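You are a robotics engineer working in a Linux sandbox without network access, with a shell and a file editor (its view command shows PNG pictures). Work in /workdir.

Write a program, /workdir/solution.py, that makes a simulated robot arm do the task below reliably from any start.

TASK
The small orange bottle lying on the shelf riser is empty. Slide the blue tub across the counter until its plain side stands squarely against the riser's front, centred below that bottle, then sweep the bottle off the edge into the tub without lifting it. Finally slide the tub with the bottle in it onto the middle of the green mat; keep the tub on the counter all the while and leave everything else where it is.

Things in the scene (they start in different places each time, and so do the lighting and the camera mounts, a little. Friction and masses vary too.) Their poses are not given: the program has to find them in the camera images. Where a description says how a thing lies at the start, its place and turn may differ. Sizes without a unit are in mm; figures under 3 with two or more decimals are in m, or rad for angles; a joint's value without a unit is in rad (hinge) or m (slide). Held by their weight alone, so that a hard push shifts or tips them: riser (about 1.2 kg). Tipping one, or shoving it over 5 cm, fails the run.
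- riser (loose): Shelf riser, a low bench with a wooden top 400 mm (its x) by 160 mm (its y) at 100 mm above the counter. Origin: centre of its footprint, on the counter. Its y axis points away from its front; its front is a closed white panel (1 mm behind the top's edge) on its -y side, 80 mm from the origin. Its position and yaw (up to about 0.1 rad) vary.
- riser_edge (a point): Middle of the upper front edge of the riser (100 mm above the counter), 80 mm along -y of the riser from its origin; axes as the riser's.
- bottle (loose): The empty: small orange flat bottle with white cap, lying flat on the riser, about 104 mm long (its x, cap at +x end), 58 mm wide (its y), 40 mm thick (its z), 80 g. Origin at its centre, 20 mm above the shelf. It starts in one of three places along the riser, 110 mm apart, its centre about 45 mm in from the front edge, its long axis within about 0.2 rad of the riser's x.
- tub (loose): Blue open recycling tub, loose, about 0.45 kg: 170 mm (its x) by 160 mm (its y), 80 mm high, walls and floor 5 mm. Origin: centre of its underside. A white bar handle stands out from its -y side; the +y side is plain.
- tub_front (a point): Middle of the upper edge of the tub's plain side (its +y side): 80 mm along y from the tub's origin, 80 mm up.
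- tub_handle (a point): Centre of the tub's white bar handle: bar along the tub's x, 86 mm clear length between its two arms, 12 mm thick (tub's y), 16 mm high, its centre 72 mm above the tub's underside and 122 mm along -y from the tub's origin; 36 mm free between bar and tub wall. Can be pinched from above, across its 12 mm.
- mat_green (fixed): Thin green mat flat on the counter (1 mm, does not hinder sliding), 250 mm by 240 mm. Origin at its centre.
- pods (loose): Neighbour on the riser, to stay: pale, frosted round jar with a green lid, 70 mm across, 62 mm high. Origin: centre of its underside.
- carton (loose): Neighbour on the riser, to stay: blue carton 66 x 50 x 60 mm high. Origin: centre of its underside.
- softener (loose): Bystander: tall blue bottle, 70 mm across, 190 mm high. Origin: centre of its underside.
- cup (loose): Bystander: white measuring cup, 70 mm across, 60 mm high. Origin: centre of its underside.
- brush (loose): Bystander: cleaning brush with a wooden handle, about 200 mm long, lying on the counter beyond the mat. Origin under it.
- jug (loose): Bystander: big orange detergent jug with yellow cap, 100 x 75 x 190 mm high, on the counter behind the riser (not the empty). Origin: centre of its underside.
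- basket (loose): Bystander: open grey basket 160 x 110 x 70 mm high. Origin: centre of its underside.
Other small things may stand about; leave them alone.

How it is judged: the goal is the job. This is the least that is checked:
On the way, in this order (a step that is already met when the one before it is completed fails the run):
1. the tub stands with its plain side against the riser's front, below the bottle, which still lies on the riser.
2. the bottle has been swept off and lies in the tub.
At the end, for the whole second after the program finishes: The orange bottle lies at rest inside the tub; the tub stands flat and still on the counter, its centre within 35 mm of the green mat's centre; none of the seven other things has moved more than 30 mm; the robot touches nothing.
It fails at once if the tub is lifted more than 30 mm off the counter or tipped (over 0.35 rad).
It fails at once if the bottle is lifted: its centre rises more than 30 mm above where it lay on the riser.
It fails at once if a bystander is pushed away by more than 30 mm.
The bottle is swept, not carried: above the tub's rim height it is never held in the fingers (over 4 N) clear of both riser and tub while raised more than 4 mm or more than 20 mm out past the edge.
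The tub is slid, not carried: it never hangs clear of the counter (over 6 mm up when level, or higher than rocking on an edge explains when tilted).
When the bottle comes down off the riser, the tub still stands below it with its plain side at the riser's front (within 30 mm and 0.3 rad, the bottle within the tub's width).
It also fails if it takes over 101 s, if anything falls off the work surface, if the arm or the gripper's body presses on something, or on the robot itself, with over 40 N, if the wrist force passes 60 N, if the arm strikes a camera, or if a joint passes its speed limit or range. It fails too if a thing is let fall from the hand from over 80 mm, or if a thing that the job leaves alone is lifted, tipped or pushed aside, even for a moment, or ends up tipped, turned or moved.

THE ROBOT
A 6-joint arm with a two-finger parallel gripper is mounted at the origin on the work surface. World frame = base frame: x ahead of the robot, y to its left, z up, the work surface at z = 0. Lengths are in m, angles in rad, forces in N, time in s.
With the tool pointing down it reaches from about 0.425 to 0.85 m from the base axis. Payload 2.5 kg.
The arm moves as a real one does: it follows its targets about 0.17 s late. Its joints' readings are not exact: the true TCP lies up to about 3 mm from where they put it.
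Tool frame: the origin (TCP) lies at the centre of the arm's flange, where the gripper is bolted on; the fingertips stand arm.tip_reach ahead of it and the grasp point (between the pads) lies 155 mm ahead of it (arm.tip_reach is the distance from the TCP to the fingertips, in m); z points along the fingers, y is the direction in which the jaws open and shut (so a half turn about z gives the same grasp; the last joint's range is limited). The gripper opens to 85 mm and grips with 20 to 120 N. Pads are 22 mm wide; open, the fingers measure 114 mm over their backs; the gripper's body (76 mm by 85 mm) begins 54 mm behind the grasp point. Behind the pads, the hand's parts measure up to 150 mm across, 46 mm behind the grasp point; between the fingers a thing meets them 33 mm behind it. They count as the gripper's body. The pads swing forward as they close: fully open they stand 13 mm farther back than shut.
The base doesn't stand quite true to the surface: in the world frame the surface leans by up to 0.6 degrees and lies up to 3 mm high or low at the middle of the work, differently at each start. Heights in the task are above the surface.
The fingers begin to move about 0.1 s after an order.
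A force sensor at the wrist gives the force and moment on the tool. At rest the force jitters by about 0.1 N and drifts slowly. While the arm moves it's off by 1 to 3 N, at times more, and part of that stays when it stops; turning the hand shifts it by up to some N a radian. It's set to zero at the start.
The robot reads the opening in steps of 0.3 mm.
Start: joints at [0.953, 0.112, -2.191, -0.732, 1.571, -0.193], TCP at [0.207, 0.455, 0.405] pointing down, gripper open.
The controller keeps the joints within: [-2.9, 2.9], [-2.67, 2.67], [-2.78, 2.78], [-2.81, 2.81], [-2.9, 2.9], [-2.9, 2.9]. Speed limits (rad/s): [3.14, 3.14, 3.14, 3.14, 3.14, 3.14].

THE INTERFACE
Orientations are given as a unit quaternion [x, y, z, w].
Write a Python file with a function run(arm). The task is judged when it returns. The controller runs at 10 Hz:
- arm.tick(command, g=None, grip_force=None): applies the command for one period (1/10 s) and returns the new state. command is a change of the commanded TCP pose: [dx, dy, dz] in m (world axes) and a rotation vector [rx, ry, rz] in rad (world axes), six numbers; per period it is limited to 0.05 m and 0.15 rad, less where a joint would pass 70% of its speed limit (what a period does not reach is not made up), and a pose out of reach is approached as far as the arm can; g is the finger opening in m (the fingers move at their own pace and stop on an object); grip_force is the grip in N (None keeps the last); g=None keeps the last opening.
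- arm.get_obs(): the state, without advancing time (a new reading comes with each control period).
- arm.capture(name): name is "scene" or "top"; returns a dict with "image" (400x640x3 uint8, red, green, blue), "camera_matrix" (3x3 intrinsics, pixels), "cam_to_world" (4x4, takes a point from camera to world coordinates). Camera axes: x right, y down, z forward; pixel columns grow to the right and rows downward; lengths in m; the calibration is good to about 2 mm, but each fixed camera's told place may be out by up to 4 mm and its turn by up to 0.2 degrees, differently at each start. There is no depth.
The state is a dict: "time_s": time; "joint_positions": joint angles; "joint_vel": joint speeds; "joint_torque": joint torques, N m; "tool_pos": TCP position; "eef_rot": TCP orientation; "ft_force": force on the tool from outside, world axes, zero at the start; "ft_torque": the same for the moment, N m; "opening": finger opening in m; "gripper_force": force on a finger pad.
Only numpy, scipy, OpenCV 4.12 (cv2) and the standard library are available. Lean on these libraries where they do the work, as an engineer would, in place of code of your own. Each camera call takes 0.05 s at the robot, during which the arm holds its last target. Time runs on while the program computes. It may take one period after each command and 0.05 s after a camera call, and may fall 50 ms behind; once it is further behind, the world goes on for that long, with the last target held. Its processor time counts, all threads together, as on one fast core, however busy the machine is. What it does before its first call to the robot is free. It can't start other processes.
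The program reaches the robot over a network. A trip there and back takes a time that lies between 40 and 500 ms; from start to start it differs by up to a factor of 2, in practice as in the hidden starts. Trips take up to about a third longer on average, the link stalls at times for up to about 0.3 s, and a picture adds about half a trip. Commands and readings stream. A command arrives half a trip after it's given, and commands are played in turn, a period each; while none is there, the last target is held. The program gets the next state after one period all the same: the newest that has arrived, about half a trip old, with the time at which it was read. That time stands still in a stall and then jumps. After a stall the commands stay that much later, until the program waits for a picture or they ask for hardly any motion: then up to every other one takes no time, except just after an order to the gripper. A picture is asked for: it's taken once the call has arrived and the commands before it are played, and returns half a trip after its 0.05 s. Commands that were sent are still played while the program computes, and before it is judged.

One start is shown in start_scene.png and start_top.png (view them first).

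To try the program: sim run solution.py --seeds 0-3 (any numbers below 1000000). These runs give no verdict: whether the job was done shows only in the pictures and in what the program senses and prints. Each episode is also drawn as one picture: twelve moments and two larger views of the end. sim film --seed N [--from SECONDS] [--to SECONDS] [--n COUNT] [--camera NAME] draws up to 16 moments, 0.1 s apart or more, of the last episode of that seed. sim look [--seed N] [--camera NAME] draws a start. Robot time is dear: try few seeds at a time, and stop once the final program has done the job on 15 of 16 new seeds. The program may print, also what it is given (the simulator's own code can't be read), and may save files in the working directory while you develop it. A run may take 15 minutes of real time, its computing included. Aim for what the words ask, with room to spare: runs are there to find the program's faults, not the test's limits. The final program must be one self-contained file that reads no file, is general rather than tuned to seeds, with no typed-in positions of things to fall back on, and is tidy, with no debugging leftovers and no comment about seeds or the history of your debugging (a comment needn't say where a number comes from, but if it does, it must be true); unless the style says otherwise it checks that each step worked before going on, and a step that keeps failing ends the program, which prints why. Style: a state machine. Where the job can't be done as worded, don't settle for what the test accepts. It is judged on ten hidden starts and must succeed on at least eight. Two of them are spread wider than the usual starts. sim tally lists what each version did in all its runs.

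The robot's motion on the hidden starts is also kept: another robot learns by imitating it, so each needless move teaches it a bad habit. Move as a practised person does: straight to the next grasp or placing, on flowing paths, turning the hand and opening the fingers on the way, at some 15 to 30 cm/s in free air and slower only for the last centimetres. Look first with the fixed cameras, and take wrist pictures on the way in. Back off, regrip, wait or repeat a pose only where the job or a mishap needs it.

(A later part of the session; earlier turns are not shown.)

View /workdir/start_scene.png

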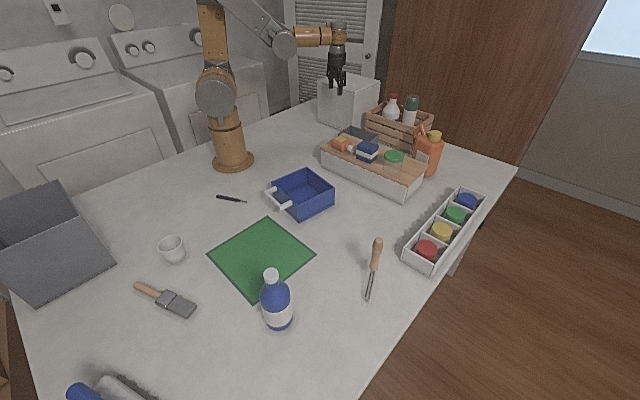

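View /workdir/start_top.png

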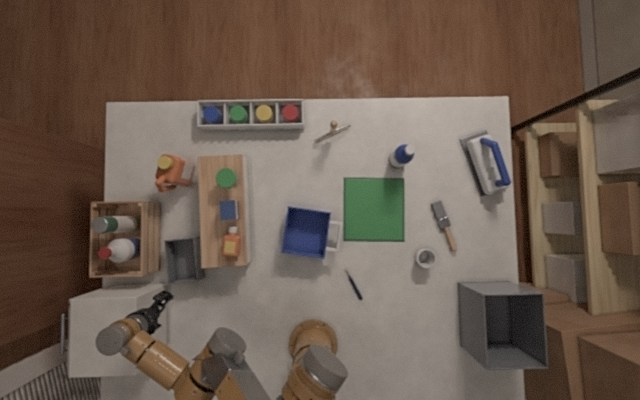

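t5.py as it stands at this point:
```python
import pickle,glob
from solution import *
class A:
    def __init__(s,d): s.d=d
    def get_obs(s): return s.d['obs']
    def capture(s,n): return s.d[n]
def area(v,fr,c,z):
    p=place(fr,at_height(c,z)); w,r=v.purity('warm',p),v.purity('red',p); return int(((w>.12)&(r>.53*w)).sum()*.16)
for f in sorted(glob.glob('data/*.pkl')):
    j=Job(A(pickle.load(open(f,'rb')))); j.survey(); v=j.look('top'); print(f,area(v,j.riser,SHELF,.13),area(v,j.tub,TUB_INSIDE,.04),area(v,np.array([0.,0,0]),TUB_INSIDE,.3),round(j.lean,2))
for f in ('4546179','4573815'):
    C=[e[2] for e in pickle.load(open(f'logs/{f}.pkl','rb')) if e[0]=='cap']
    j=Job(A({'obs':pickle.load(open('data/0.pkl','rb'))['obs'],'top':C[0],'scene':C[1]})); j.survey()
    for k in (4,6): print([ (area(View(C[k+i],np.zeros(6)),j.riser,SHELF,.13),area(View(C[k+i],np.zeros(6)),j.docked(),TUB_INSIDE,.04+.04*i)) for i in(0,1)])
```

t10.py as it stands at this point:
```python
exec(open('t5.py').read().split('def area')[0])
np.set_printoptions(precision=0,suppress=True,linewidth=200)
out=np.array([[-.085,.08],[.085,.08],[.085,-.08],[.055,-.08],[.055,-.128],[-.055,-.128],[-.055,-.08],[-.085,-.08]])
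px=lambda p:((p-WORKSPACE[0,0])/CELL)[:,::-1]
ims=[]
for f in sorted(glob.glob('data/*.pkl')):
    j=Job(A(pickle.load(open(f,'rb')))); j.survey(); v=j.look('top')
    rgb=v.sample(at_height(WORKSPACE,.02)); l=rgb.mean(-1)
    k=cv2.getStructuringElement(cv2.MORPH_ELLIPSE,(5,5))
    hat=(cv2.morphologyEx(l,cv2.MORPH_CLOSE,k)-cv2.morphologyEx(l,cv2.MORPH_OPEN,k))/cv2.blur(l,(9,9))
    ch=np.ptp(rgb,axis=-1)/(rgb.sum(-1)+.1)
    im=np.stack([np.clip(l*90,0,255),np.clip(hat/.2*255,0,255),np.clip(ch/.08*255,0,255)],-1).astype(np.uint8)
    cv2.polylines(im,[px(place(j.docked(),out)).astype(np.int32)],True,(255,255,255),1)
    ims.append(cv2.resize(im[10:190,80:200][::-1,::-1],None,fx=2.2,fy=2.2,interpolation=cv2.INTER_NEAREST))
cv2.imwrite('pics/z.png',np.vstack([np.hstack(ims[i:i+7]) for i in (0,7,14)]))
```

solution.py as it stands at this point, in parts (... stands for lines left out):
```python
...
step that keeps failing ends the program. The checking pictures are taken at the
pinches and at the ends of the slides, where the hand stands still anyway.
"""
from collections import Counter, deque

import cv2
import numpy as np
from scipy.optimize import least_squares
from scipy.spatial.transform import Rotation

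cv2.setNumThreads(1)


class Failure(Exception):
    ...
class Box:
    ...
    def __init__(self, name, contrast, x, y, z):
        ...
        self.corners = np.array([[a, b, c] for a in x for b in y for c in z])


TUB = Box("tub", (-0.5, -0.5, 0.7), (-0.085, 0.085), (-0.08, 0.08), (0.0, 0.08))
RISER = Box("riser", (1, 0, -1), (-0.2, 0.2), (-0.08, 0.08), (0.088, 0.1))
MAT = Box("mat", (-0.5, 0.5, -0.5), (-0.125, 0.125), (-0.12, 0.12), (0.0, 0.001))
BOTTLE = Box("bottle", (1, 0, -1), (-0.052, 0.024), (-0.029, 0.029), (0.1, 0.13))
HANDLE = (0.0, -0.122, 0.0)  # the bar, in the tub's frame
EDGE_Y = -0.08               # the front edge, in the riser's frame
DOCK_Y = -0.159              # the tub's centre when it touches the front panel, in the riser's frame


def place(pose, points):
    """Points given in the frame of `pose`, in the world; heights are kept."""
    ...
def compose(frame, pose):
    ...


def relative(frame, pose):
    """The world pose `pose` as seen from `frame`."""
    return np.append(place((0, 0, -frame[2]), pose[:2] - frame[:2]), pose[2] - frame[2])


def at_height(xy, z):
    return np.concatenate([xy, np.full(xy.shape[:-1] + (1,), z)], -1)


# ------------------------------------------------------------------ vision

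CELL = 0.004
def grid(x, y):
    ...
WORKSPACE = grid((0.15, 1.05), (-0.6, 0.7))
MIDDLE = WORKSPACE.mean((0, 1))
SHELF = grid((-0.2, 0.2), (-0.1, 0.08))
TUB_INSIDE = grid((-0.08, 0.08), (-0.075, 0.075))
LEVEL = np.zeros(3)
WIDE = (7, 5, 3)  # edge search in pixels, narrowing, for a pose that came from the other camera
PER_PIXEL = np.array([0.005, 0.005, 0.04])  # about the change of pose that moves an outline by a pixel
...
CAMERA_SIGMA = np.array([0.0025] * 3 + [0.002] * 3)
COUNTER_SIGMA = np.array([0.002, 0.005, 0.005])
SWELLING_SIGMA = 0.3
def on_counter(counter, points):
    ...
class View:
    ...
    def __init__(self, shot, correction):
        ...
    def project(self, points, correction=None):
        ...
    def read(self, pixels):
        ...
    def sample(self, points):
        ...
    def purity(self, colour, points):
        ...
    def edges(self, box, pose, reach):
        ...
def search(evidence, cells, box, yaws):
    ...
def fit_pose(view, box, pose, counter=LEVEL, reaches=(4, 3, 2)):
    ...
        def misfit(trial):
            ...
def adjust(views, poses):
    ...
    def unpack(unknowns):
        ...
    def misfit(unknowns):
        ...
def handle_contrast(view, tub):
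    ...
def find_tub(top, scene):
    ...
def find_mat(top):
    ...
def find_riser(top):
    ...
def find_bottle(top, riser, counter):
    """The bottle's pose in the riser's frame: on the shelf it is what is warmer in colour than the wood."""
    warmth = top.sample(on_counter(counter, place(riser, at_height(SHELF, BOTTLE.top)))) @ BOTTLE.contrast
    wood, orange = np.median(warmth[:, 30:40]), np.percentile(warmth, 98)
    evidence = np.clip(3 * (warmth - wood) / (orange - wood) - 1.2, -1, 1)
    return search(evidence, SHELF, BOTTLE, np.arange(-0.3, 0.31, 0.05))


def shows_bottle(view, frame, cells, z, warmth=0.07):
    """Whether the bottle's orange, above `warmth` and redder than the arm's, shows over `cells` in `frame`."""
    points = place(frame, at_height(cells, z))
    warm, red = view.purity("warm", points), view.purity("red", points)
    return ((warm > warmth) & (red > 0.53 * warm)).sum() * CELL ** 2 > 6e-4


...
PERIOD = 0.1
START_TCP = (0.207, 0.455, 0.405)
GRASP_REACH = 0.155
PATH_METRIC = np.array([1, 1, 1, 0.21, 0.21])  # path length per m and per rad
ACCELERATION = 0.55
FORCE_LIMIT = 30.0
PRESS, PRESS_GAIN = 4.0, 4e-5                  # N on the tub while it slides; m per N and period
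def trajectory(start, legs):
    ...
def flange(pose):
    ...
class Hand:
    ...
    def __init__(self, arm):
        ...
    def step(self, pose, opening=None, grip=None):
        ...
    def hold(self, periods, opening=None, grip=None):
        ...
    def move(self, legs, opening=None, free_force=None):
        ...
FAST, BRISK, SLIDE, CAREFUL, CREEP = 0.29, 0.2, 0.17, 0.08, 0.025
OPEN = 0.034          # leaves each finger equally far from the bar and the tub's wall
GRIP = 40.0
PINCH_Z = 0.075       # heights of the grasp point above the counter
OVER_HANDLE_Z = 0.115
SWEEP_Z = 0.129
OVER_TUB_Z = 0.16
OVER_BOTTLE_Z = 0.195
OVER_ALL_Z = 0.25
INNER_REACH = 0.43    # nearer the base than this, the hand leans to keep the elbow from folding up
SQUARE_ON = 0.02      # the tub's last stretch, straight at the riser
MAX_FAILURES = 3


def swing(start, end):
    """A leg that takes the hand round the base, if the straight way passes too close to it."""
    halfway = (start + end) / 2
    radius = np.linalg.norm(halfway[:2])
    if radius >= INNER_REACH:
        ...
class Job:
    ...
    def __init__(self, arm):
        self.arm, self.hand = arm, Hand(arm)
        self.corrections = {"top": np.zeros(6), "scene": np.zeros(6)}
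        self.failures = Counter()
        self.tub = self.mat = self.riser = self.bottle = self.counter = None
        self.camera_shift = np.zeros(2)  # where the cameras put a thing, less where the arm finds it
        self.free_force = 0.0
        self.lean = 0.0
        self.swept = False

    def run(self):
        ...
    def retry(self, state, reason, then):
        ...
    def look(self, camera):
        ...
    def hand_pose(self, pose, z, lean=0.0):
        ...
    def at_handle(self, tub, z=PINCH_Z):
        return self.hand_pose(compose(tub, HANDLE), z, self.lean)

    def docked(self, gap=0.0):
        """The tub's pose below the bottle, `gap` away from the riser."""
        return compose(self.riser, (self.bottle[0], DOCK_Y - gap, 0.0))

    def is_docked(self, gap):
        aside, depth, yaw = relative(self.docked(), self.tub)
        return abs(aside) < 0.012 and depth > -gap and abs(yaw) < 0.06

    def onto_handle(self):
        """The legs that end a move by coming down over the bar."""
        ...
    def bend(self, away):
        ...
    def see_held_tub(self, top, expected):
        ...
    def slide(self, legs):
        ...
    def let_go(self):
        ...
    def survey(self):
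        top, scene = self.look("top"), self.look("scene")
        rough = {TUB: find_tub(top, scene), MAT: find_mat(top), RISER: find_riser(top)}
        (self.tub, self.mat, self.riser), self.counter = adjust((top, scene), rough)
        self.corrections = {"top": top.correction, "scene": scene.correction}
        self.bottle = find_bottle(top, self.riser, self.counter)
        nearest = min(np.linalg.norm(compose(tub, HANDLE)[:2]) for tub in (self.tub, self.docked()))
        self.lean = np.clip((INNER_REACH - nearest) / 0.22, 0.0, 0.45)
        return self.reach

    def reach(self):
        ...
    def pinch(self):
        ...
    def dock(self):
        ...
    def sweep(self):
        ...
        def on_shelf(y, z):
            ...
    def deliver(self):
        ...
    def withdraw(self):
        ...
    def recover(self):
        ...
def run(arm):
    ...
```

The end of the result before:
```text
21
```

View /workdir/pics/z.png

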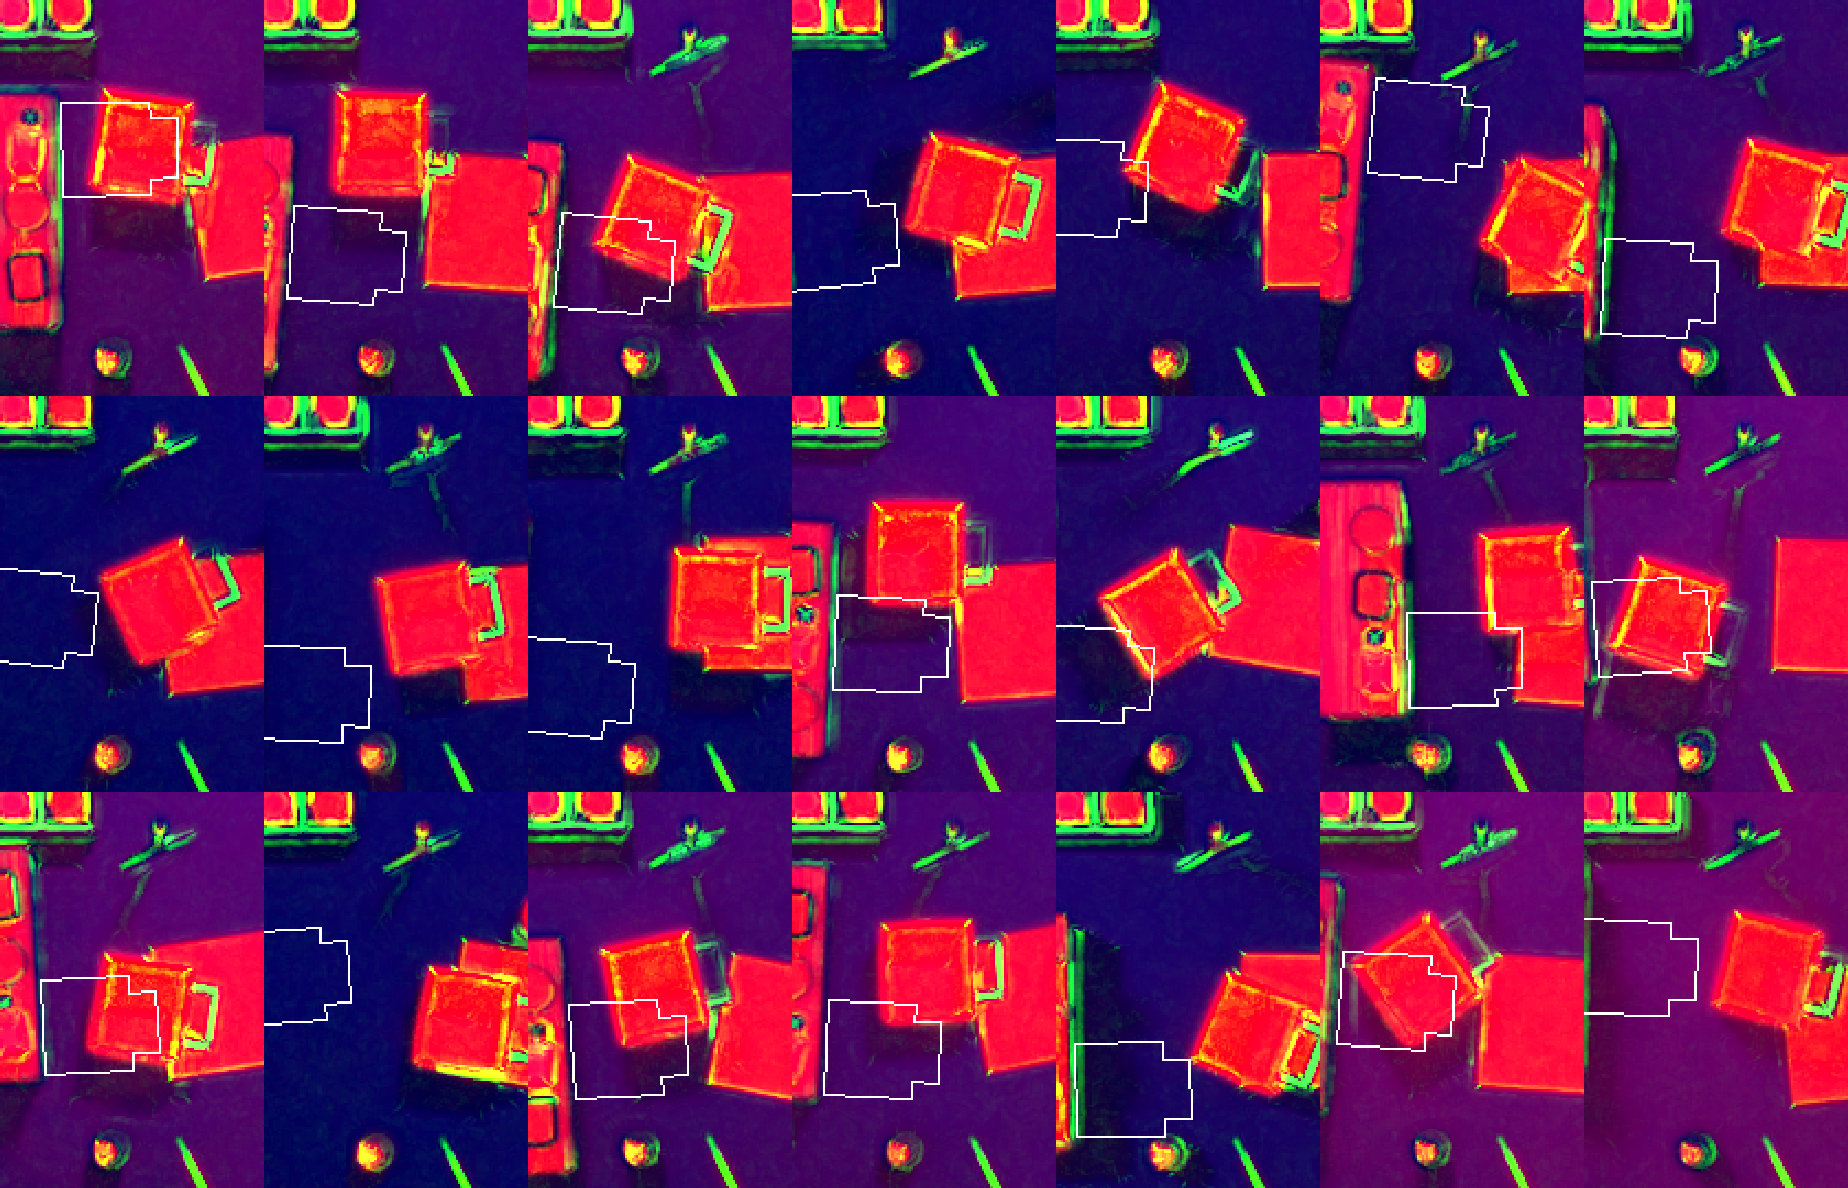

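```bash
cd /workdir; python3 - <<'E'
s=open('solution.py').read()
def rep(a,b):
    global s
    assert s.count(a)==1,a
    s=s.replace(a,b)
rep('''def at_height(xy, z):''','''def distance_to(box, pose, xy):
    """How far points lie outside the box's footprint; negative inside it."""
    beyond = np.abs(place((0, 0, -pose[2]), xy - pose[:2]) - box.centre) - box.size / 2
    return np.linalg.norm(np.maximum(beyond, 0), axis=-1) + np.minimum(beyond.max(-1), 0)


def at_height(xy, z):''')
rep('''HANDLE = (0.0, -0.122, 0.0) ''','''LOOP = Box("handle", (1, 1, 1), (-0.055, 0.055), (-0.128, -0.08), (0.064, 0.08))
HANDLE = (0.0, -0.122, 0.0) ''')
rep('''def shows_bottle(''','''def find_clutter(top, known):
    """Counter points taken by things other than the `known` (box, pose) pairs.

    Shadows are broad and grey, so clutter is what is thin or coloured. A
    coloured patch may be only part of a thing and is therefore widened.
    """
    def disc(cells):
        return cv2.getStructuringElement(cv2.MORPH_ELLIPSE, (cells, cells))

    rgb = top.sample(at_height(WORKSPACE, 0.02))
    grey = rgb.mean(-1)
    relief = cv2.morphologyEx(grey, cv2.MORPH_CLOSE, disc(5)) - cv2.morphologyEx(grey, cv2.MORPH_OPEN, disc(5))
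    thin = relief > 0.04 + 0.06 * cv2.blur(grey, (9, 9))
    coloured = np.ptp(rgb, axis=-1) > 0.07 * (rgb.sum(-1) + 0.1)
    unknown = np.all([distance_to(box, pose, WORKSPACE) > 0.035 for box, pose in known], axis=0)
    thin, coloured = (binary_opening(mask & unknown, np.ones((2, 2))) for mask in (thin, coloured))
    return WORKSPACE[thin | binary_dilation(coloured, disc(9))]


def shows_bottle(''')
rep("from scipy.optimize","from scipy.ndimage import binary_dilation, binary_opening\nfrom scipy.optimize")
rep('''MAX_FAILURES = 3
''','''ROOM = 0.01           # wanted between the docked tub and clutter
MAX_ASIDE = 0.024     # off centre by this much, the tub is still below the whole bottle
MAX_FAILURES = 3
''')
rep('''        self.lean = 0.0
''','''        self.lean = 0.0
        self.aside = 0.0                 # how far along the riser the dock gives way to clutter
''')
rep("(self.bottle[0], DOCK_Y - gap, 0.0)","(self.bottle[0] + self.aside, DOCK_Y - gap, 0.0)")
rep('''    def is_docked(''','''    def give_way(self, clutter):
        """The least shift of the dock along the riser that leaves the tub room beside the clutter."""
        def room(shift):
            return min(distance_to(TUB, compose(self.docked(gap), (shift, 0, 0)), clutter).min(initial=ROOM)
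                       for gap in (0.0, SQUARE_ON))

        best = max(sorted(np.linspace(-MAX_ASIDE, MAX_ASIDE, 25), key=abs), key=room)
        return best if room(best) > -ROOM else 0.0

    def is_docked(''')
rep('''        nearest = min(''','''        self.aside = self.give_way(find_clutter(top, [(TUB, self.tub), (LOOP, self.tub), (MAT, self.mat),
                                                      (RISER, self.riser)]))
        if abs(self.aside) > 0.001:
            print(f"Something stands in the way: the tub will dock {abs(self.aside) * 1000:.0f} mm off centre.")
        nearest = min(''')
open('solution.py','w').write(s)
E
cat > t10.py <<'E'
exec(open('t5.py').read().split('def area')[0])
import time
out=np.array([[-.085,.08],[.085,.08],[.085,-.08],[.055,-.08],[.055,-.128],[-.055,-.128],[-.055,-.08],[-.085,-.08]])
px=lambda p:((p-WORKSPACE[0,0])/CELL)[:,::-1]
ims=[]
for f in sorted(glob.glob('data/*.pkl')):
    j=Job(A(pickle.load(open(f,'rb')))); j.survey(); v=j.look('top'); t=time.process_time()
    c=find_clutter(v,[(TUB,j.tub),(LOOP,j.tub),(MAT,j.mat),(RISER,j.riser)])
    print(f,'aside %.0f room %.0f'%(j.aside*1e3,distance_to(TUB,j.docked(),c).min()*1e3),'%.3f'%(time.process_time()-t))
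    im=np.clip(v.sample(at_height(WORKSPACE,.02))*170,0,255).astype(np.uint8)[...,::-1].copy()
    q=px(c).round().astype(int); im[q[:,1],q[:,0],0]=255; im[q[:,1],q[:,0],1]//=2
    cv2.polylines(im,[px(place(j.docked(),out)).round().astype(np.int32)],True,(0,255,255),1)
    ims.append(cv2.resize(im[10:190,80:200][::-1,::-1],None,fx=2.2,fy=2.2,interpolation=cv2.INTER_NEAREST))
cv2.imwrite('pics/z.png',np.vstack([np.hstack(ims[i:i+7]) for i in (0,7,14)]))
E
OMP_NUM_THREADS=1 python3 t10.py
```

View /workdir/pics/z.png

```text
data/0.pkl aside 0 room 115 0.059
data/1.pkl aside 0 room 68 0.051
data/2.pkl aside 0 room 53 0.061
data/3.pkl aside 0 room 113 0.054
data/4385684.pkl aside 0 room 159 0.054
data/4492019.pkl aside 0 room 12 0.056
data/4497380.pkl aside 0 room 11 0.056
data/4501870.pkl aside 0 room 143 0.054
Something stands in the way: the tub will dock 4 mm off centre.
data/4512248.pkl aside 4 room 28 0.058
data/4554259.pkl aside 0 room 32 0.060
data/4563543.pkl aside 0 room 86 0.054
data/4584209.pkl aside 0 room 53 0.054
data/4615714.pkl aside 0 room 59 0.060
data/4615925.pkl aside 0 room 130 0.058
data/4639149.pkl aside 0 room 116 0.051
data/4717104.pkl aside 0 room 158 0.061
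data/4826067.pkl aside 0 room 72 0.045
data/4879691.pkl aside 0 room 72 0.058
Something stands in the way: the tub will dock 8 mm off centre.
data/4899430.pkl aside 8 room 11 0.051
data/4916172.pkl aside 0 room 159 0.044
data/4932686.pkl aside 0 room 116 0.044
```

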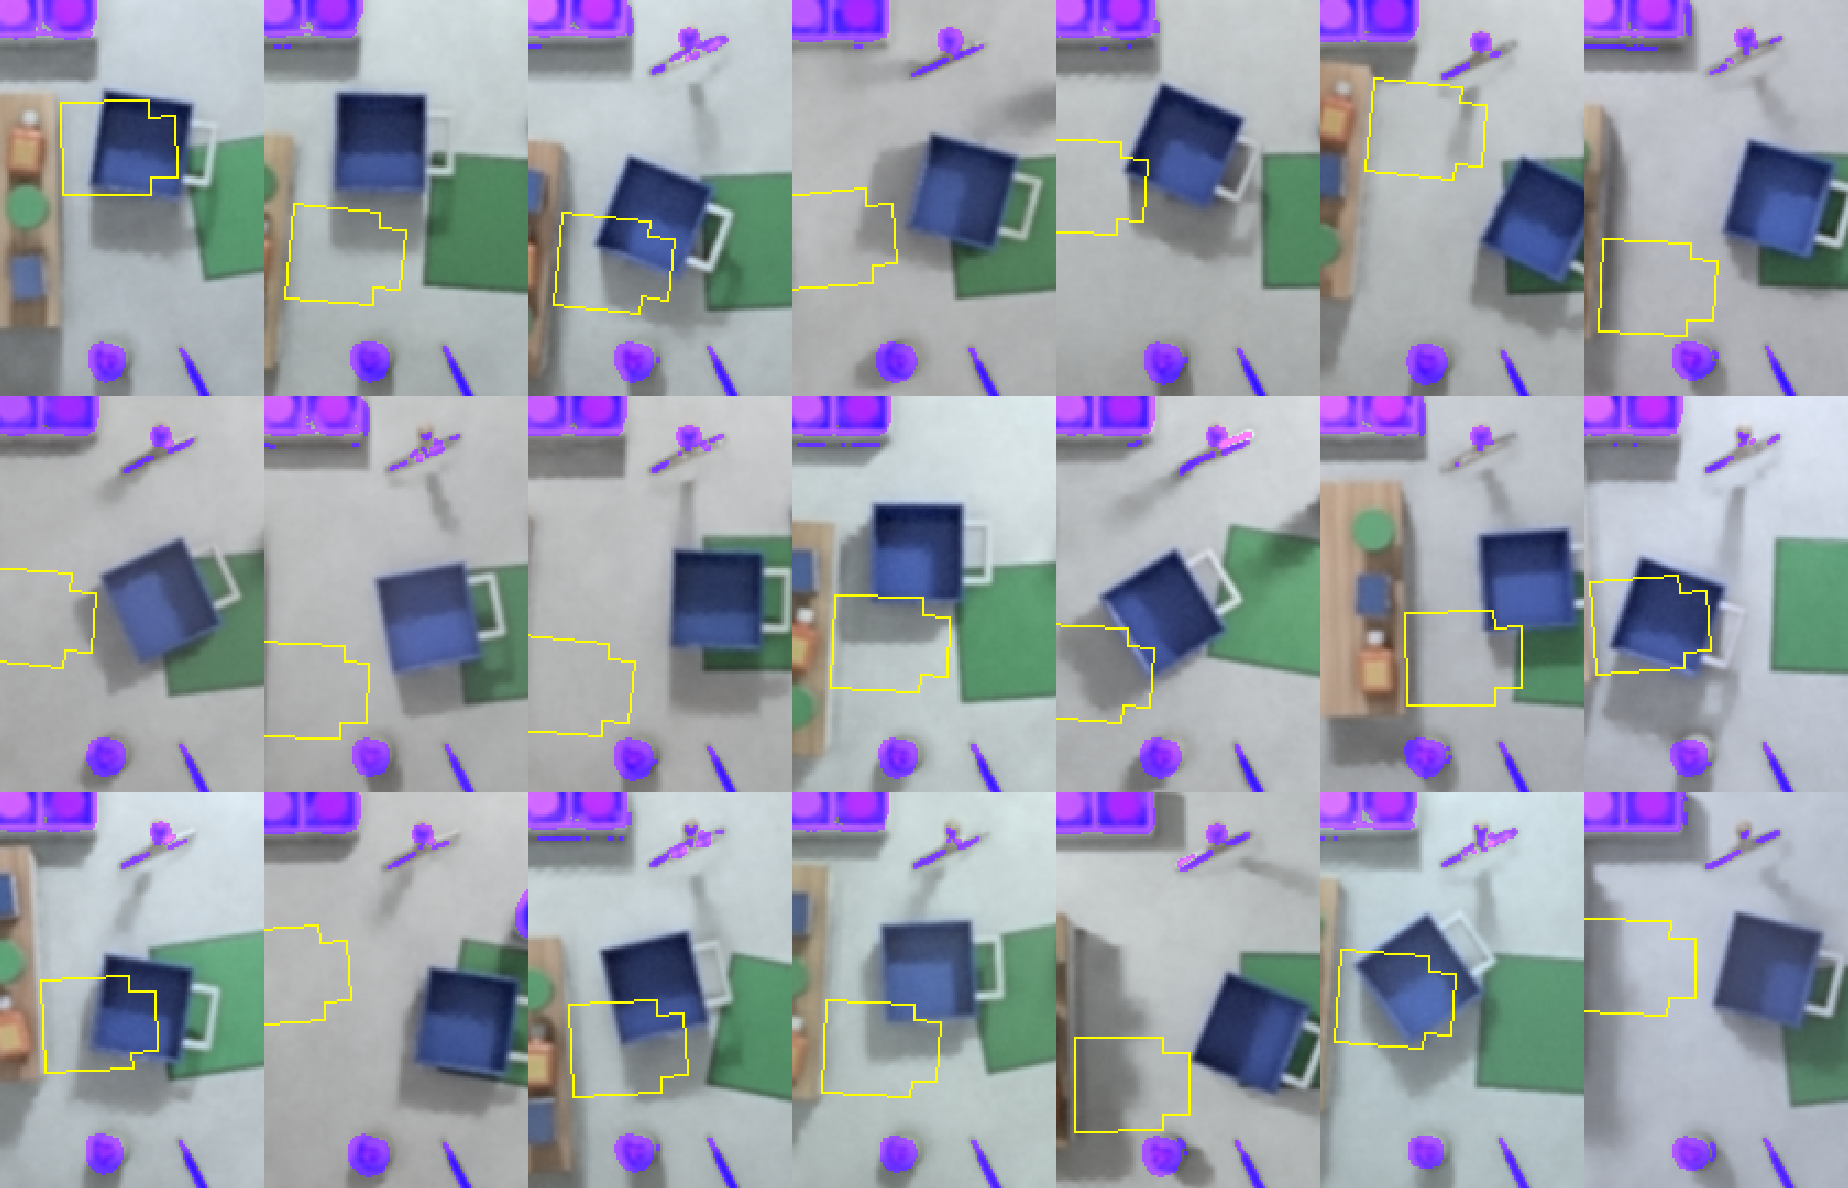

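```bash
cd /workdir; sed -i 's/relief > 0.04 + 0.06 \*/relief > 0.035 + 0.045 */; s/binary_dilation(coloured, disc(9))/binary_dilation(coloured, disc(11))/; s/^ROOM = 0.01  /ROOM = 0.012 /' solution.py; cat > t11.py <<'E'
exec(open('t5.py').read().split('def area')[0])
np.set_printoptions(precision=0,suppress=True,linewidth=200)
def route(j,c):
    def tubs(start,legs):
        P=trajectory(j.at_handle(start),[(j.at_handle(t),*p) for t,*p in legs]); return [compose(p[[0,1,3]],(0,.122,0)) for p in P]
    a=tubs(j.tub,[(j.bend(j.tub),SLIDE,.1),(j.docked(SQUARE_ON),SLIDE,.015),(j.docked(.005),CAREFUL,0),(j.docked(),CREEP,0)])
    g=np.append(j.mat[:2],j.docked()[2]); b=tubs(j.docked(),[(j.docked(SQUARE_ON),SLIDE,.015),(j.bend(g),SLIDE,.1),(g,SLIDE,0)])
    return [min(distance_to(TUB,t,c).min() for t in T)*1e3 for T in(a,b)]
for f in sorted(glob.glob('data/*.pkl')):
    j=Job(A(pickle.load(open(f,'rb')))); j.survey()
    c=find_clutter(j.look('top'),[(TUB,j.tub),(LOOP,j.tub),(MAT,j.mat),(RISER,j.riser)])
    print(f,'aside %.0f'%(j.aside*1e3),np.array(route(j,c)),'blade x %.3f'%c[(c[:,0]>.7)&(abs(c[:,1]+.05)<.08),0].min(initial=9))
    if '4639149' in f: C=c[abs(c[:,1]+.03)<.17]; J=j
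rng=np.random.default_rng(1); j=J; j.counter=np.zeros(3); bad=[]; n=0
while n<400:
    j.riser=np.array([rng.uniform(.35,.72),rng.uniform(.11,.35),rng.uniform(-.13,.13)]); j.bottle=np.zeros(3); j.aside=0
    j.tub=np.array([rng.uniform(.40,.67),rng.uniform(-.22,.06),rng.uniform(-.75,.75)]); j.mat=np.array([rng.uniform(.46,.55),rng.uniform(-.3,-.2),0])
    if distance_to(TUB,j.tub,C).min()<.03 or place(relative(j.riser,j.tub),TUB.corners)[:,1].max()>-.1: continue
    n+=1; j.aside=j.give_way(C); r=route(j,C)
    if min(r)<5: bad.append(1); print('dock',j.docked()*1e3,'aside',round(j.aside*1e3),'tub',j.tub*1e3,np.array(r),round(distance_to(TUB,j.docked(),C).min()*1e3))
print(len(bad),'of',n)
E
OMP_NUM_THREADS=1 python3 t11.py
```

```text
data/0.pkl aside 0 [109.  66.] blade x 0.858
data/1.pkl aside 0 [64. 64.] blade x 0.858
data/2.pkl aside 0 [49. 49.] blade x 0.774
data/3.pkl aside 0 [108. 105.] blade x 0.770
data/4385684.pkl aside 0 [81. 57.] blade x 0.846
Something stands in the way: the tub will dock 2 mm off centre.
data/4492019.pkl aside -2 [14. 14.] blade x 0.766
Something stands in the way: the tub will dock 6 mm off centre.
data/4497380.pkl aside 6 [13. 13.] blade x 0.774
data/4501870.pkl aside 0 [125.  95.] blade x 0.770
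Something stands in the way: the tub will dock 12 mm off centre.
data/4512248.pkl aside 12 [15. 14.] blade x 0.770
Something stands in the way: the tub will dock 2 mm off centre.
data/4554259.pkl aside 2 [12. 13.] blade x 0.742
data/4563543.pkl aside 0 [82. 82.] blade x 0.842
data/4584209.pkl aside 0 [38. 37.] blade x 0.766
data/4615714.pkl aside 0 [55. 55.] blade x 0.778
data/4615925.pkl aside 0 [55. 55.] blade x 0.734
data/4639149.pkl aside 0 [112. 101.] blade x 0.766
data/4717104.pkl aside 0 [83. 44.] blade x 0.766
data/4826067.pkl aside 0 [68. 68.] blade x 0.774
data/4879691.pkl aside 0 [68. 61.] blade x 0.770
Something stands in the way: the tub will dock 14 mm off centre.
data/4899430.pkl aside 14 [13. 13.] blade x 0.766
data/4916172.pkl aside 0 [ 96. 112.] blade x 0.774
data/4932686.pkl aside 0 [87. 77.] blade x 0.770
dock [ 368.  -42. -118.] aside 24 tub [ 634. -127. -272.] [-1. -1.] -1
dock [375. -16. -53.] aside 24 tub [ 491.  -97. -304.] [1. 1.] 1
dock [681.   8. -29.] aside -24 tub [467. -38.  94.] [2. 2.] 2
dock [ 335.  168. -121.] aside 0 tub [ 485.  -39. -252.] [-5. -7.] 50
dock [ 382.  107. -116.] aside 24 tub [557. -45. 130.] [-1.  1.] 3
dock [378. -12. -59.] aside 24 tub [ 511. -163. -204.] [4. 4.] 4
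dock [694.  98. 126.] aside 0 tub [ 563.  -48. -204.] [12.  4.] 32
dock [368. 105. -51.] aside 24 tub [ 467.  -51. -486.] [-9. -7.] -7
dock [714.   1.  97.] aside 0 tub [ 535. -129. -488.] [-36. -34.] -32
dock [ 334.  175. -106.] aside 0 tub [ 608. -176. -732.] [-1. -3.] 56
dock [382.  60. -91.] aside 24 tub [ 526. -216. -673.] [2. 2.] 2
dock [680. -10. -10.] aside -24 tub [ 498. -145.   19.] [1. 1.] 1
dock [717.  -5. 120.] aside 0 tub [ 406. -175.   62.] [-40. -37.] -35
dock [686. -41.  70.] aside -24 tub [ 495. -144.  441.] [-7. -7.] -7
dock [ 345.   98. -127.] aside 0 tub [421. -57. 181.] [-29. -30.] -17
dock [680. -16. -46.] aside -24 tub [ 457. -147.  270.] [2. 2.] 2
16 of 400
```

```bash
cd /workdir; python3 - <<'E'
s=open('solution.py').read()
a=s.index("    def give_way("); b=s.index("    def is_docked(")
s=s[:a]+'''    def give_way(self, clutter):
        """The least shift of the dock along the riser that leaves the tub room there and on the way in and out."""
        near = self.docked(SQUARE_ON)
        poses = [self.docked()]
        for away in (self.tub, np.append(self.mat[:2], near[2])):
            poses.extend(np.linspace(near, self.bend(away), 7)[:5])

        def room(shift):
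            return min(distance_to(TUB, compose(pose, (shift, 0, 0)), clutter).min(initial=ROOM) for pose in poses)

        best = max(sorted(np.linspace(-MAX_ASIDE, MAX_ASIDE, 13), key=abs), key=room)
        return best if room(best) > -ROOM else 0.0

'''+s[b:]
s=s.replace("relief > 0.035 + 0.045 *","relief > 0.04 + 0.05 *")
s=s.replace('''        if abs(self.aside) > 0.001:''','''        if abs(self.aside) > 0.001:''')
open('solution.py','w').write(s)
E
OMP_NUM_THREADS=1 python3 t11.py | grep -v Something; cat solution.py devtail.py > dev.py; sim run dev.py --seeds 206,207 | grep -v drawn; sim tally | tail -2
```

```text
data/0.pkl aside 0 [109.  66.] blade x 0.858
data/1.pkl aside 0 [64. 64.] blade x 0.858
data/2.pkl aside 0 [49. 49.] blade x 0.774
data/3.pkl aside 0 [108. 105.] blade x 0.770
data/4385684.pkl aside 0 [81. 57.] blade x 0.846
data/4492019.pkl aside -4 [16. 16.] blade x 0.766
data/4497380.pkl aside 8 [15. 15.] blade x 0.774
data/4501870.pkl aside 0 [125.  95.] blade x 0.770
data/4512248.pkl aside 12 [15. 14.] blade x 0.770
data/4554259.pkl aside 4 [14. 14.] blade x 0.770
data/4563543.pkl aside 0 [82. 82.] blade x 0.842
data/4584209.pkl aside 0 [38. 37.] blade x 0.766
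data/4615714.pkl aside 0 [55. 55.] blade x 0.782
data/4615925.pkl aside 0 [113.  76.] blade x 0.770
data/4639149.pkl aside 0 [112. 101.] blade x 0.770
data/4717104.pkl aside 0 [83. 44.] blade x 0.766
data/4826067.pkl aside 0 [68. 68.] blade x 0.774
data/4879691.pkl aside 0 [68. 61.] blade x 0.770
data/4899430.pkl aside 16 [15. 15.] blade x 0.766
data/4916172.pkl aside 0 [ 96. 112.] blade x 0.774
data/4932686.pkl aside 0 [87. 77.] blade x 0.770
dock [ 368.  -42. -118.] aside 24 tub [ 634. -127. -272.] [-1. -1.] -1
dock [375. -16. -53.] aside 24 tub [ 491.  -97. -304.] [1. 1.] 1
dock [681.   8. -29.] aside -24 tub [467. -38.  94.] [5. 5.] 5
dock [ 382.  107. -116.] aside 24 tub [557. -45. 130.] [-1.  1.] 3
dock [378. -12. -59.] aside 24 tub [ 511. -163. -204.] [4. 4.] 4
dock [368. 105. -51.] aside 24 tub [ 467.  -51. -486.] [-9. -7.] -7
dock [690.  -1.  97.] aside -24 tub [ 535. -129. -488.] [-8. -8.] -8
dock [382.  60. -91.] aside 24 tub [ 526. -216. -673.] [2. 2.] 2
dock [680. -10. -10.] aside -24 tub [ 498. -145.   19.] [5. 5.] 5
dock [693.  -8. 120.] aside -24 tub [ 406. -175.   62.] [-11. -11.] -11
dock [686. -41.  70.] aside -24 tub [ 495. -144.  441.] [-1. -1.] -1
dock [ 345.   98. -127.] aside 0 tub [421. -57. 181.] [-29. -30.] -17
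dock [725. 130. 125.] aside -8 tub [ 565.  -12. -338.] [15.  2.] 15
13 of 400
seed 206: ran (22.18 s, 0.38 s of it while the program computed)
  peaks (forces smoothed over 0.04 s; joint_speed as a share of its limit): {'wrist_N': 11.69, 'joint_speed': 0.36}
  printed:
    Something stands in the way: the tub will dock 12 mm off centre.
    tub [503.8 -98.5 187.5] riser [482.1 291.  -40.7] bottle [-106.2  -37.9  150. ] lean 0.24
     pinch shift [-0.8  0.7] Fz -0.1..0.4 Fxy 0.7 q3 -1.91
     dock [0.2 1.2 3.7] riser moved [-0.1  0.1 -4. ] Fz -1.2..7.5 Fxy 4.1 q3 -2.55
     sweep Fz -1.2..7.0 Fxy 3.1 q3 -2.63
     pinch shift [0.1 2.4] Fz -0.7..0.2 Fxy 0.8 q3 -2.55
     deliver [1.2 2.3] Fz 0.2..10.5 Fxy 5.3 q3 -2.55
    Done: the bottle is in the tub and the tub is on the mat.
    log 4512248
seed 207: ran (22.34 s, 0.57 s of it while the program computed)
  peaks (forces smoothed over 0.04 s; joint_speed as a share of its limit): {'wrist_N': 10.57, 'joint_speed': 0.36}
  printed:
    Something stands in the way: the tub will dock 16 mm off centre.
    tub [ 470.5 -150.7 -389.2] riser [473.7 243.7  10.9] bottle [-106.  -32.   -0.] lean 0.19
     pinch shift [-0.4 -2. ] Fz -0.7..-0.2 Fxy 1.2 q3 -2.18
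     dock [ 0.8  3.6 -4.5] riser moved [0.4 2.  3.7] Fz 3.3..8.1 Fxy 5.1 q3 -2.55
     sweep Fz -1.3..4.8 Fxy 7.5 q3 -2.70
     pinch shift [-2.2  2.8] Fz -0.3..0.4 Fxy 0.7 q3 -2.56
     deliver [1.9 2.2] Fz -0.6..9.5 Fxy 6.8 q3 -2.56
    Done: the bottle is in the tub and the tub is on the mat.
    log 4899430
2 run
version 11, dev.py: 2 runs, on seeds 206-207; peak wrist force 12 N, highest fall 56 mm, largest shift of a thing to be left alone 5 mm
The program as it stands hasn't run.
```

```bash
cd /workdir; cat solution.py > probe.py; cat >> probe.py <<'E'


def run(arm):
    np.set_printoptions(precision=2, suppress=True, linewidth=200)
    h = Hand(arm); a = np.array([0.42, -0.06, 0.25, 1.57, 0]); b = a - (0, 0, 0.121, 0, 0)
    h.move([*swing(h.pose, a), (a, FAST, .05), (b, BRISK, 0)], OPEN)
    for i in range(44):
        h.step(h.pose - (0.002, 0, 0, 0, 0)); s = h.state
        if i % 3 == 0: print('%.3f' % np.linalg.norm(h.pose[:2]), (s['tool_pos'] - flange(h.pose)[0]) * 1e3, s['joint_positions'][1:4], s['joint_torque'][:4], s['ft_force'])
E
sim run probe.py --seeds 6
```

```text
seed 6: ran (8.96 s)
  peaks (forces smoothed over 0.04 s; joint_speed as a share of its limit): {'wrist_N': 1.87, 'joint_speed': 0.35}
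  printed:
    0.422 [ 2.68  0.2  43.51] [ 0.18 -2.54 -1.16] [ -2.42 -15.16  12.3   -7.56] [-1.3   0.15  0.13]
    0.416 [ 8.36 -0.03  4.6 ] [ 0.37 -2.58 -1.37] [ -2.65 -32.22   7.95  -6.61] [-0.81  0.52  0.18]
    0.410 [10.08  0.25  0.68] [ 0.39 -2.59 -1.41] [ -2.94 -23.27   6.55  -7.04] [-0.87  0.05  0.46]
    0.404 [ 9.44  0.33 -0.58] [ 0.39 -2.61 -1.43] [ -2.85 -30.45   6.25  -7.11] [-0.69  0.28 -0.17]
    0.399 [ 9.42  0.33 -0.3 ] [ 0.38 -2.63 -1.45] [ -2.94 -29.72   6.01  -7.26] [-0.53  0.15  0.35]
    0.393 [ 9.42  0.35 -0.23] [ 0.38 -2.65 -1.46] [ -2.79 -29.23   5.63  -7.16] [-0.94 -0.03  0.3 ]
    0.387 [ 9.76  0.35 -0.23] [ 0.37 -2.67 -1.48] [ -2.84 -28.78   5.37  -7.24] [-0.66  0.21  0.17]
    0.381 [ 9.43  0.32 -0.23] [ 0.37 -2.69 -1.49] [ -2.88 -28.27   5.09  -7.27] [-0.47  0.01 -0.19]
    0.375 [ 9.6   0.36 -0.24] [ 0.37 -2.71 -1.51] [ -2.86 -27.76   4.76  -7.2 ] [-0.8   0.14  0.09]
    0.369 [ 9.57  0.35 -0.3 ] [ 0.37 -2.73 -1.53] [ -2.82 -27.46   4.41  -7.28] [-0.79  0.33  0.43]
    0.363 [ 9.43  0.32 -0.24] [ 0.36 -2.76 -1.55] [ -2.85 -26.95   4.1   -7.21] [-0.91  0.03  0.08]
    0.357 [ 9.85  0.26 -0.26] [ 0.36 -2.77 -1.56] [ -2.61 -27.98   4.53  -6.88] [-0.91  0.44  0.08]
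    0.351 [14.92 -0.74  1.49] [ 0.35 -2.78 -1.55] [ -2.87 -26.47   1.06  -3.89] [-0.95  0.06 -0.02]
    0.345 [20.01 -1.64  2.4 ] [ 0.33 -2.78 -1.53] [ -2.84 -26.08  -1.16  -3.91] [-0.76  0.27  0.32]
    0.339 [25.07 -2.56  3.58] [ 0.32 -2.78 -1.51] [ -2.84 -25.74  -3.37  -3.92] [-0.89  0.26  0.08]
seed 6 drawn, picture: /workdir/pics/film_52_6.png
1 run
```

```bash
cd /workdir; awk 'length>120' solution.py; sim run solution.py --seeds 300-307 | grep -v -e drawn -e printed; sim tally | tail -1
```

```text
seed 300: ran (20.92 s, 0.47 s of it while the program computed)
  peaks (forces smoothed over 0.04 s; joint_speed as a share of its limit): {'wrist_N': 7.69, 'joint_speed': 0.29}
    Done: the bottle is in the tub and the tub is on the mat.
seed 301: ran (21.12 s, 0.55 s of it while the program computed)
  peaks (forces smoothed over 0.04 s; joint_speed as a share of its limit): {'wrist_N': 10.3, 'joint_speed': 0.31}
    Done: the bottle is in the tub and the tub is on the mat.
seed 302: ran (21.67 s, 0.47 s of it while the program computed)
  peaks (forces smoothed over 0.04 s; joint_speed as a share of its limit): {'wrist_N': 9.68, 'joint_speed': 0.31}
    Done: the bottle is in the tub and the tub is on the mat.
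seed 303: ran (20.97 s, 0.42 s of it while the program computed)
  peaks (forces smoothed over 0.04 s; joint_speed as a share of its limit): {'wrist_N': 7.17, 'joint_speed': 0.3}
    Done: the bottle is in the tub and the tub is on the mat.
seed 304: ran (20.11 s, 0.65 s of it while the program computed)
  peaks (forces smoothed over 0.04 s; joint_speed as a share of its limit): {'wrist_N': 8.29, 'joint_speed': 0.3}
    Done: the bottle is in the tub and the tub is on the mat.
seed 305: ran (22.2 s, 0.42 s of it while the program computed)
  peaks (forces smoothed over 0.04 s; joint_speed as a share of its limit): {'wrist_N': 8.1, 'joint_speed': 0.31}
    Done: the bottle is in the tub and the tub is on the mat.
seed 306: ran (21.84 s, 0.72 s of it while the program computed)
  peaks (forces smoothed over 0.04 s; joint_speed as a share of its limit): {'wrist_N': 8.76, 'joint_speed': 0.35}
    Done: the bottle is in the tub and the tub is on the mat.
seed 307: ran (20.36 s, 0.39 s of it while the program computed)
  peaks (forces smoothed over 0.04 s; joint_speed as a share of its limit): {'wrist_N': 8.12, 'joint_speed': 0.31}
    Done: the bottle is in the tub and the tub is on the mat.
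8 run
version 13, solution.py as it stands: 8 runs, on seeds 300-307; peak wrist force 10 N, highest fall 55 mm, largest shift of a thing to be left alone 2 mm
```

```bash
cd /workdir; sim run solution.py --seeds 308-315 | grep -v -e drawn -e printed; sim tally | tail -1; python3 - <<'E'
import cv2,glob,numpy as np
ims=[]
for s in range(300,316):
    b=cv2.imread(glob.glob(f'pics/film_*_{s}.png')[0])[675:,:600]; b=cv2.resize(b[85:385,110:510],(480,360)); cv2.putText(b,str(s),(5,25),0,.8,(0,0,255),2); ims.append(b)
cv2.imwrite('pics/z.png',np.vstack([np.hstack(ims[i:i+4]) for i in range(0,16,4)]))
E
```

View /workdir/pics/z.png

```text
seed 308: ran (22.87 s, 0.49 s of it while the program computed)
  peaks (forces smoothed over 0.04 s; joint_speed as a share of its limit): {'wrist_N': 9.15, 'joint_speed': 0.39}
    Done: the bottle is in the tub and the tub is on the mat.
seed 309: ran (19.62 s, 0.44 s of it while the program computed)
  peaks (forces smoothed over 0.04 s; joint_speed as a share of its limit): {'wrist_N': 9.77, 'joint_speed': 0.3}
    Done: the bottle is in the tub and the tub is on the mat.
seed 310: ran (22.21 s, 0.44 s of it while the program computed)
  peaks (forces smoothed over 0.04 s; joint_speed as a share of its limit): {'wrist_N': 9.12, 'joint_speed': 0.31}
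    Done: the bottle is in the tub and the tub is on the mat.
seed 311: ran (20.53 s, 0.3 s of it while the program computed)
  peaks (forces smoothed over 0.04 s; joint_speed as a share of its limit): {'wrist_N': 7.81, 'joint_speed': 0.31}
    Done: the bottle is in the tub and the tub is on the mat.
seed 312: ran (21.29 s, 0.35 s of it while the program computed)
  peaks (forces smoothed over 0.04 s; joint_speed as a share of its limit): {'wrist_N': 8.68, 'joint_speed': 0.29}
    Done: the bottle is in the tub and the tub is on the mat.
seed 313: ran (20.11 s, 0.53 s of it while the program computed)
  peaks (forces smoothed over 0.04 s; joint_speed as a share of its limit): {'wrist_N': 7.21, 'joint_speed': 0.34}
    Done: the bottle is in the tub and the tub is on the mat.
seed 314: ran (20.78 s, 0.39 s of it while the program computed)
  peaks (forces smoothed over 0.04 s; joint_speed as a share of its limit): {'wrist_N': 7.52, 'joint_speed': 0.3}
    Done: the bottle is in the tub and the tub is on the mat.
seed 315: ran (19.34 s, 0.42 s of it while the program computed)
  peaks (forces smoothed over 0.04 s; joint_speed as a share of its limit): {'wrist_N': 7.15, 'joint_speed': 0.3}
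    Done: the bottle is in the tub and the tub is on the mat.
8 run
version 13, solution.py as it stands: 16 runs, on seeds 300-315; peak wrist force 10 N, highest fall 60 mm, largest shift of a thing to be left alone 2 mm
```

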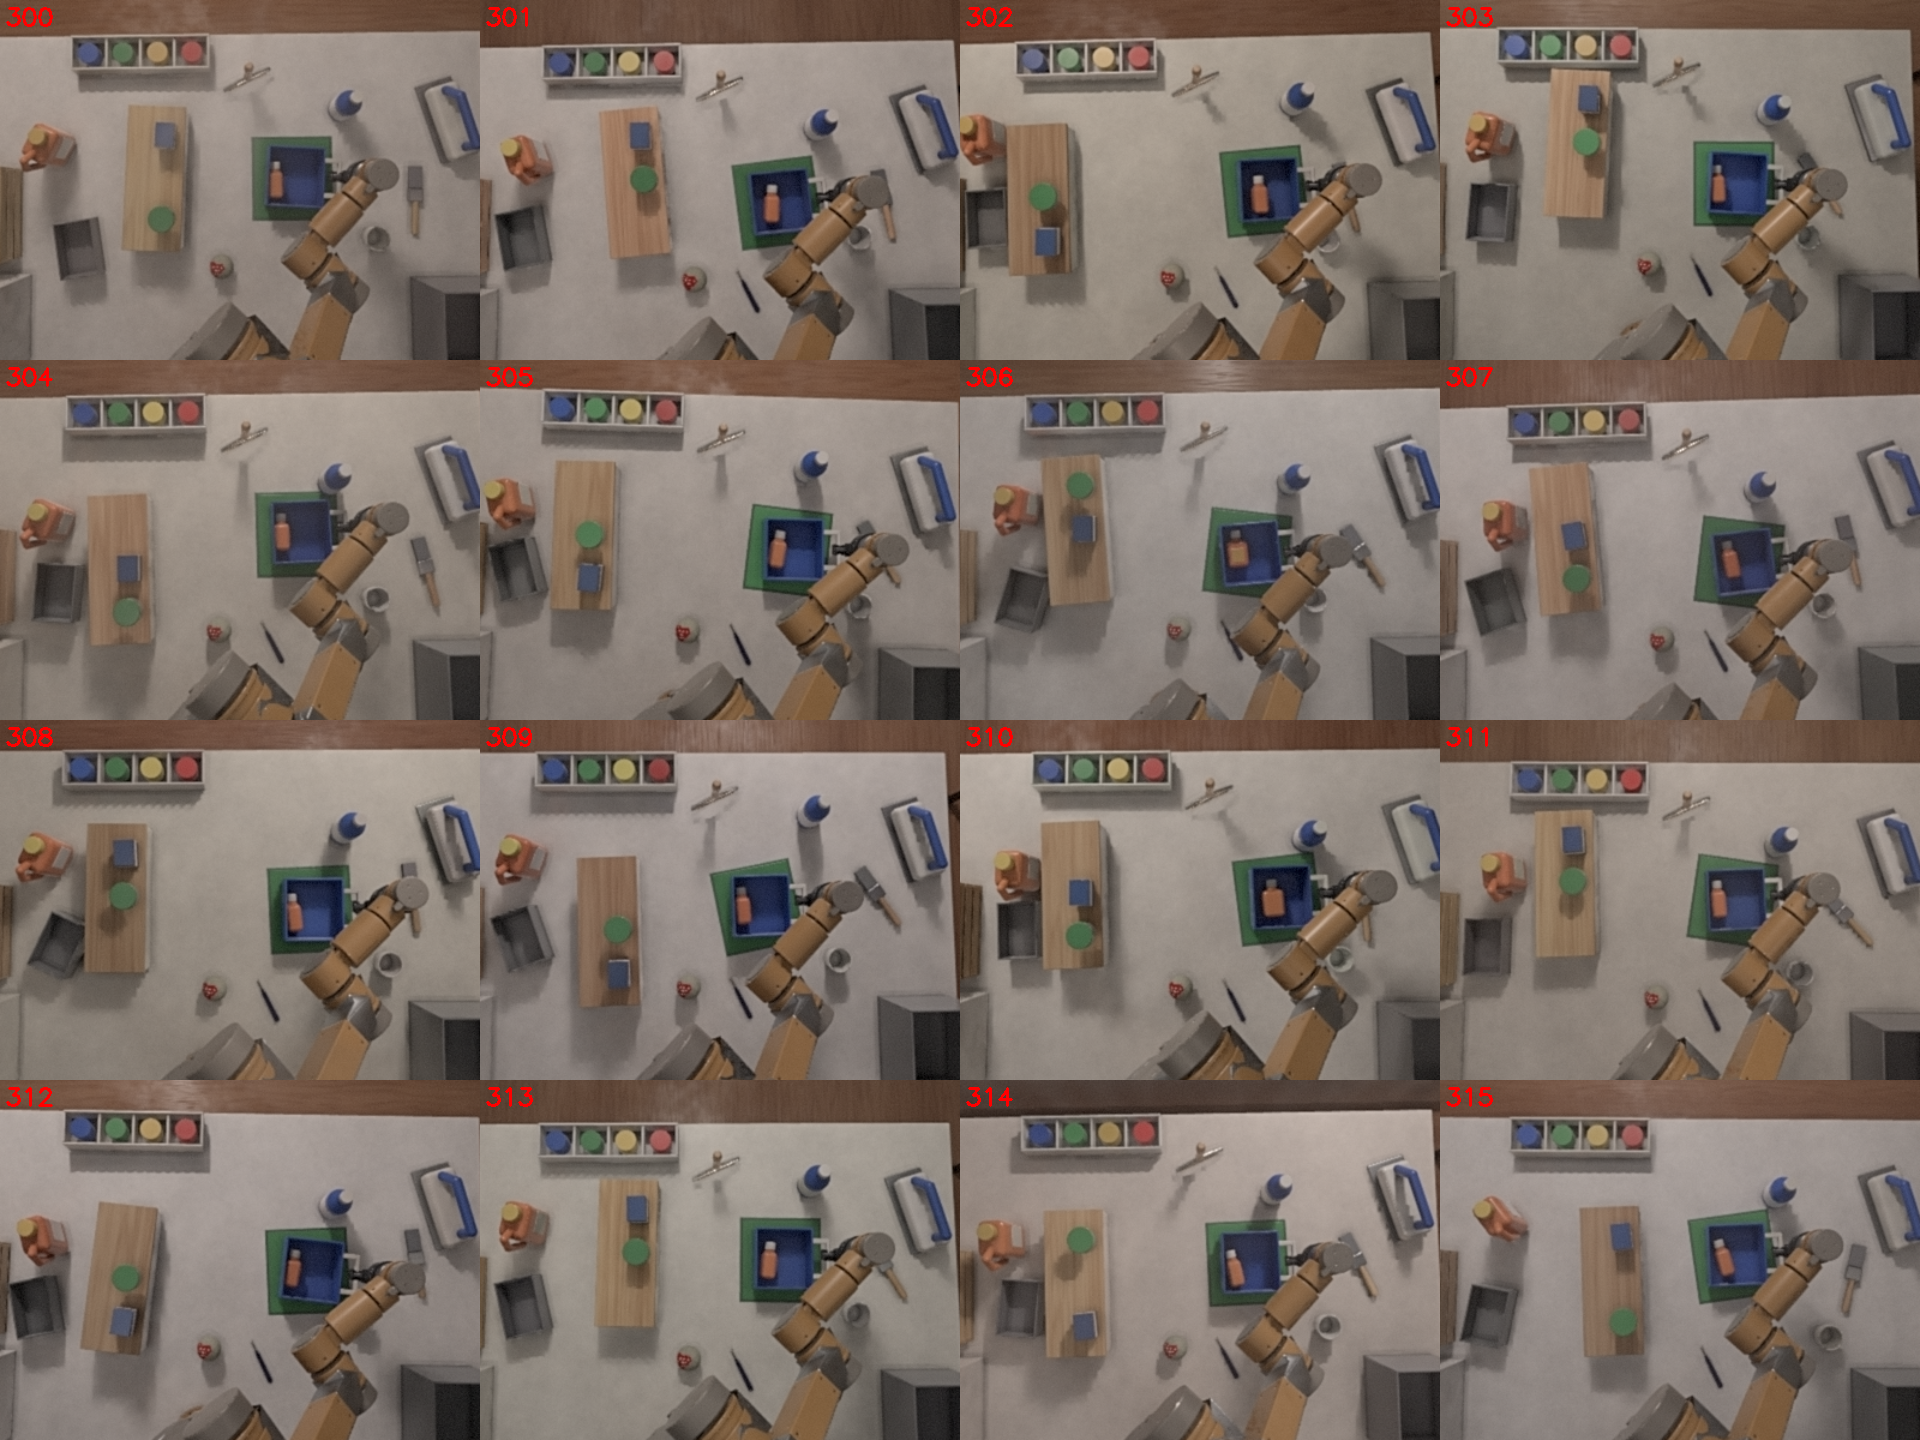

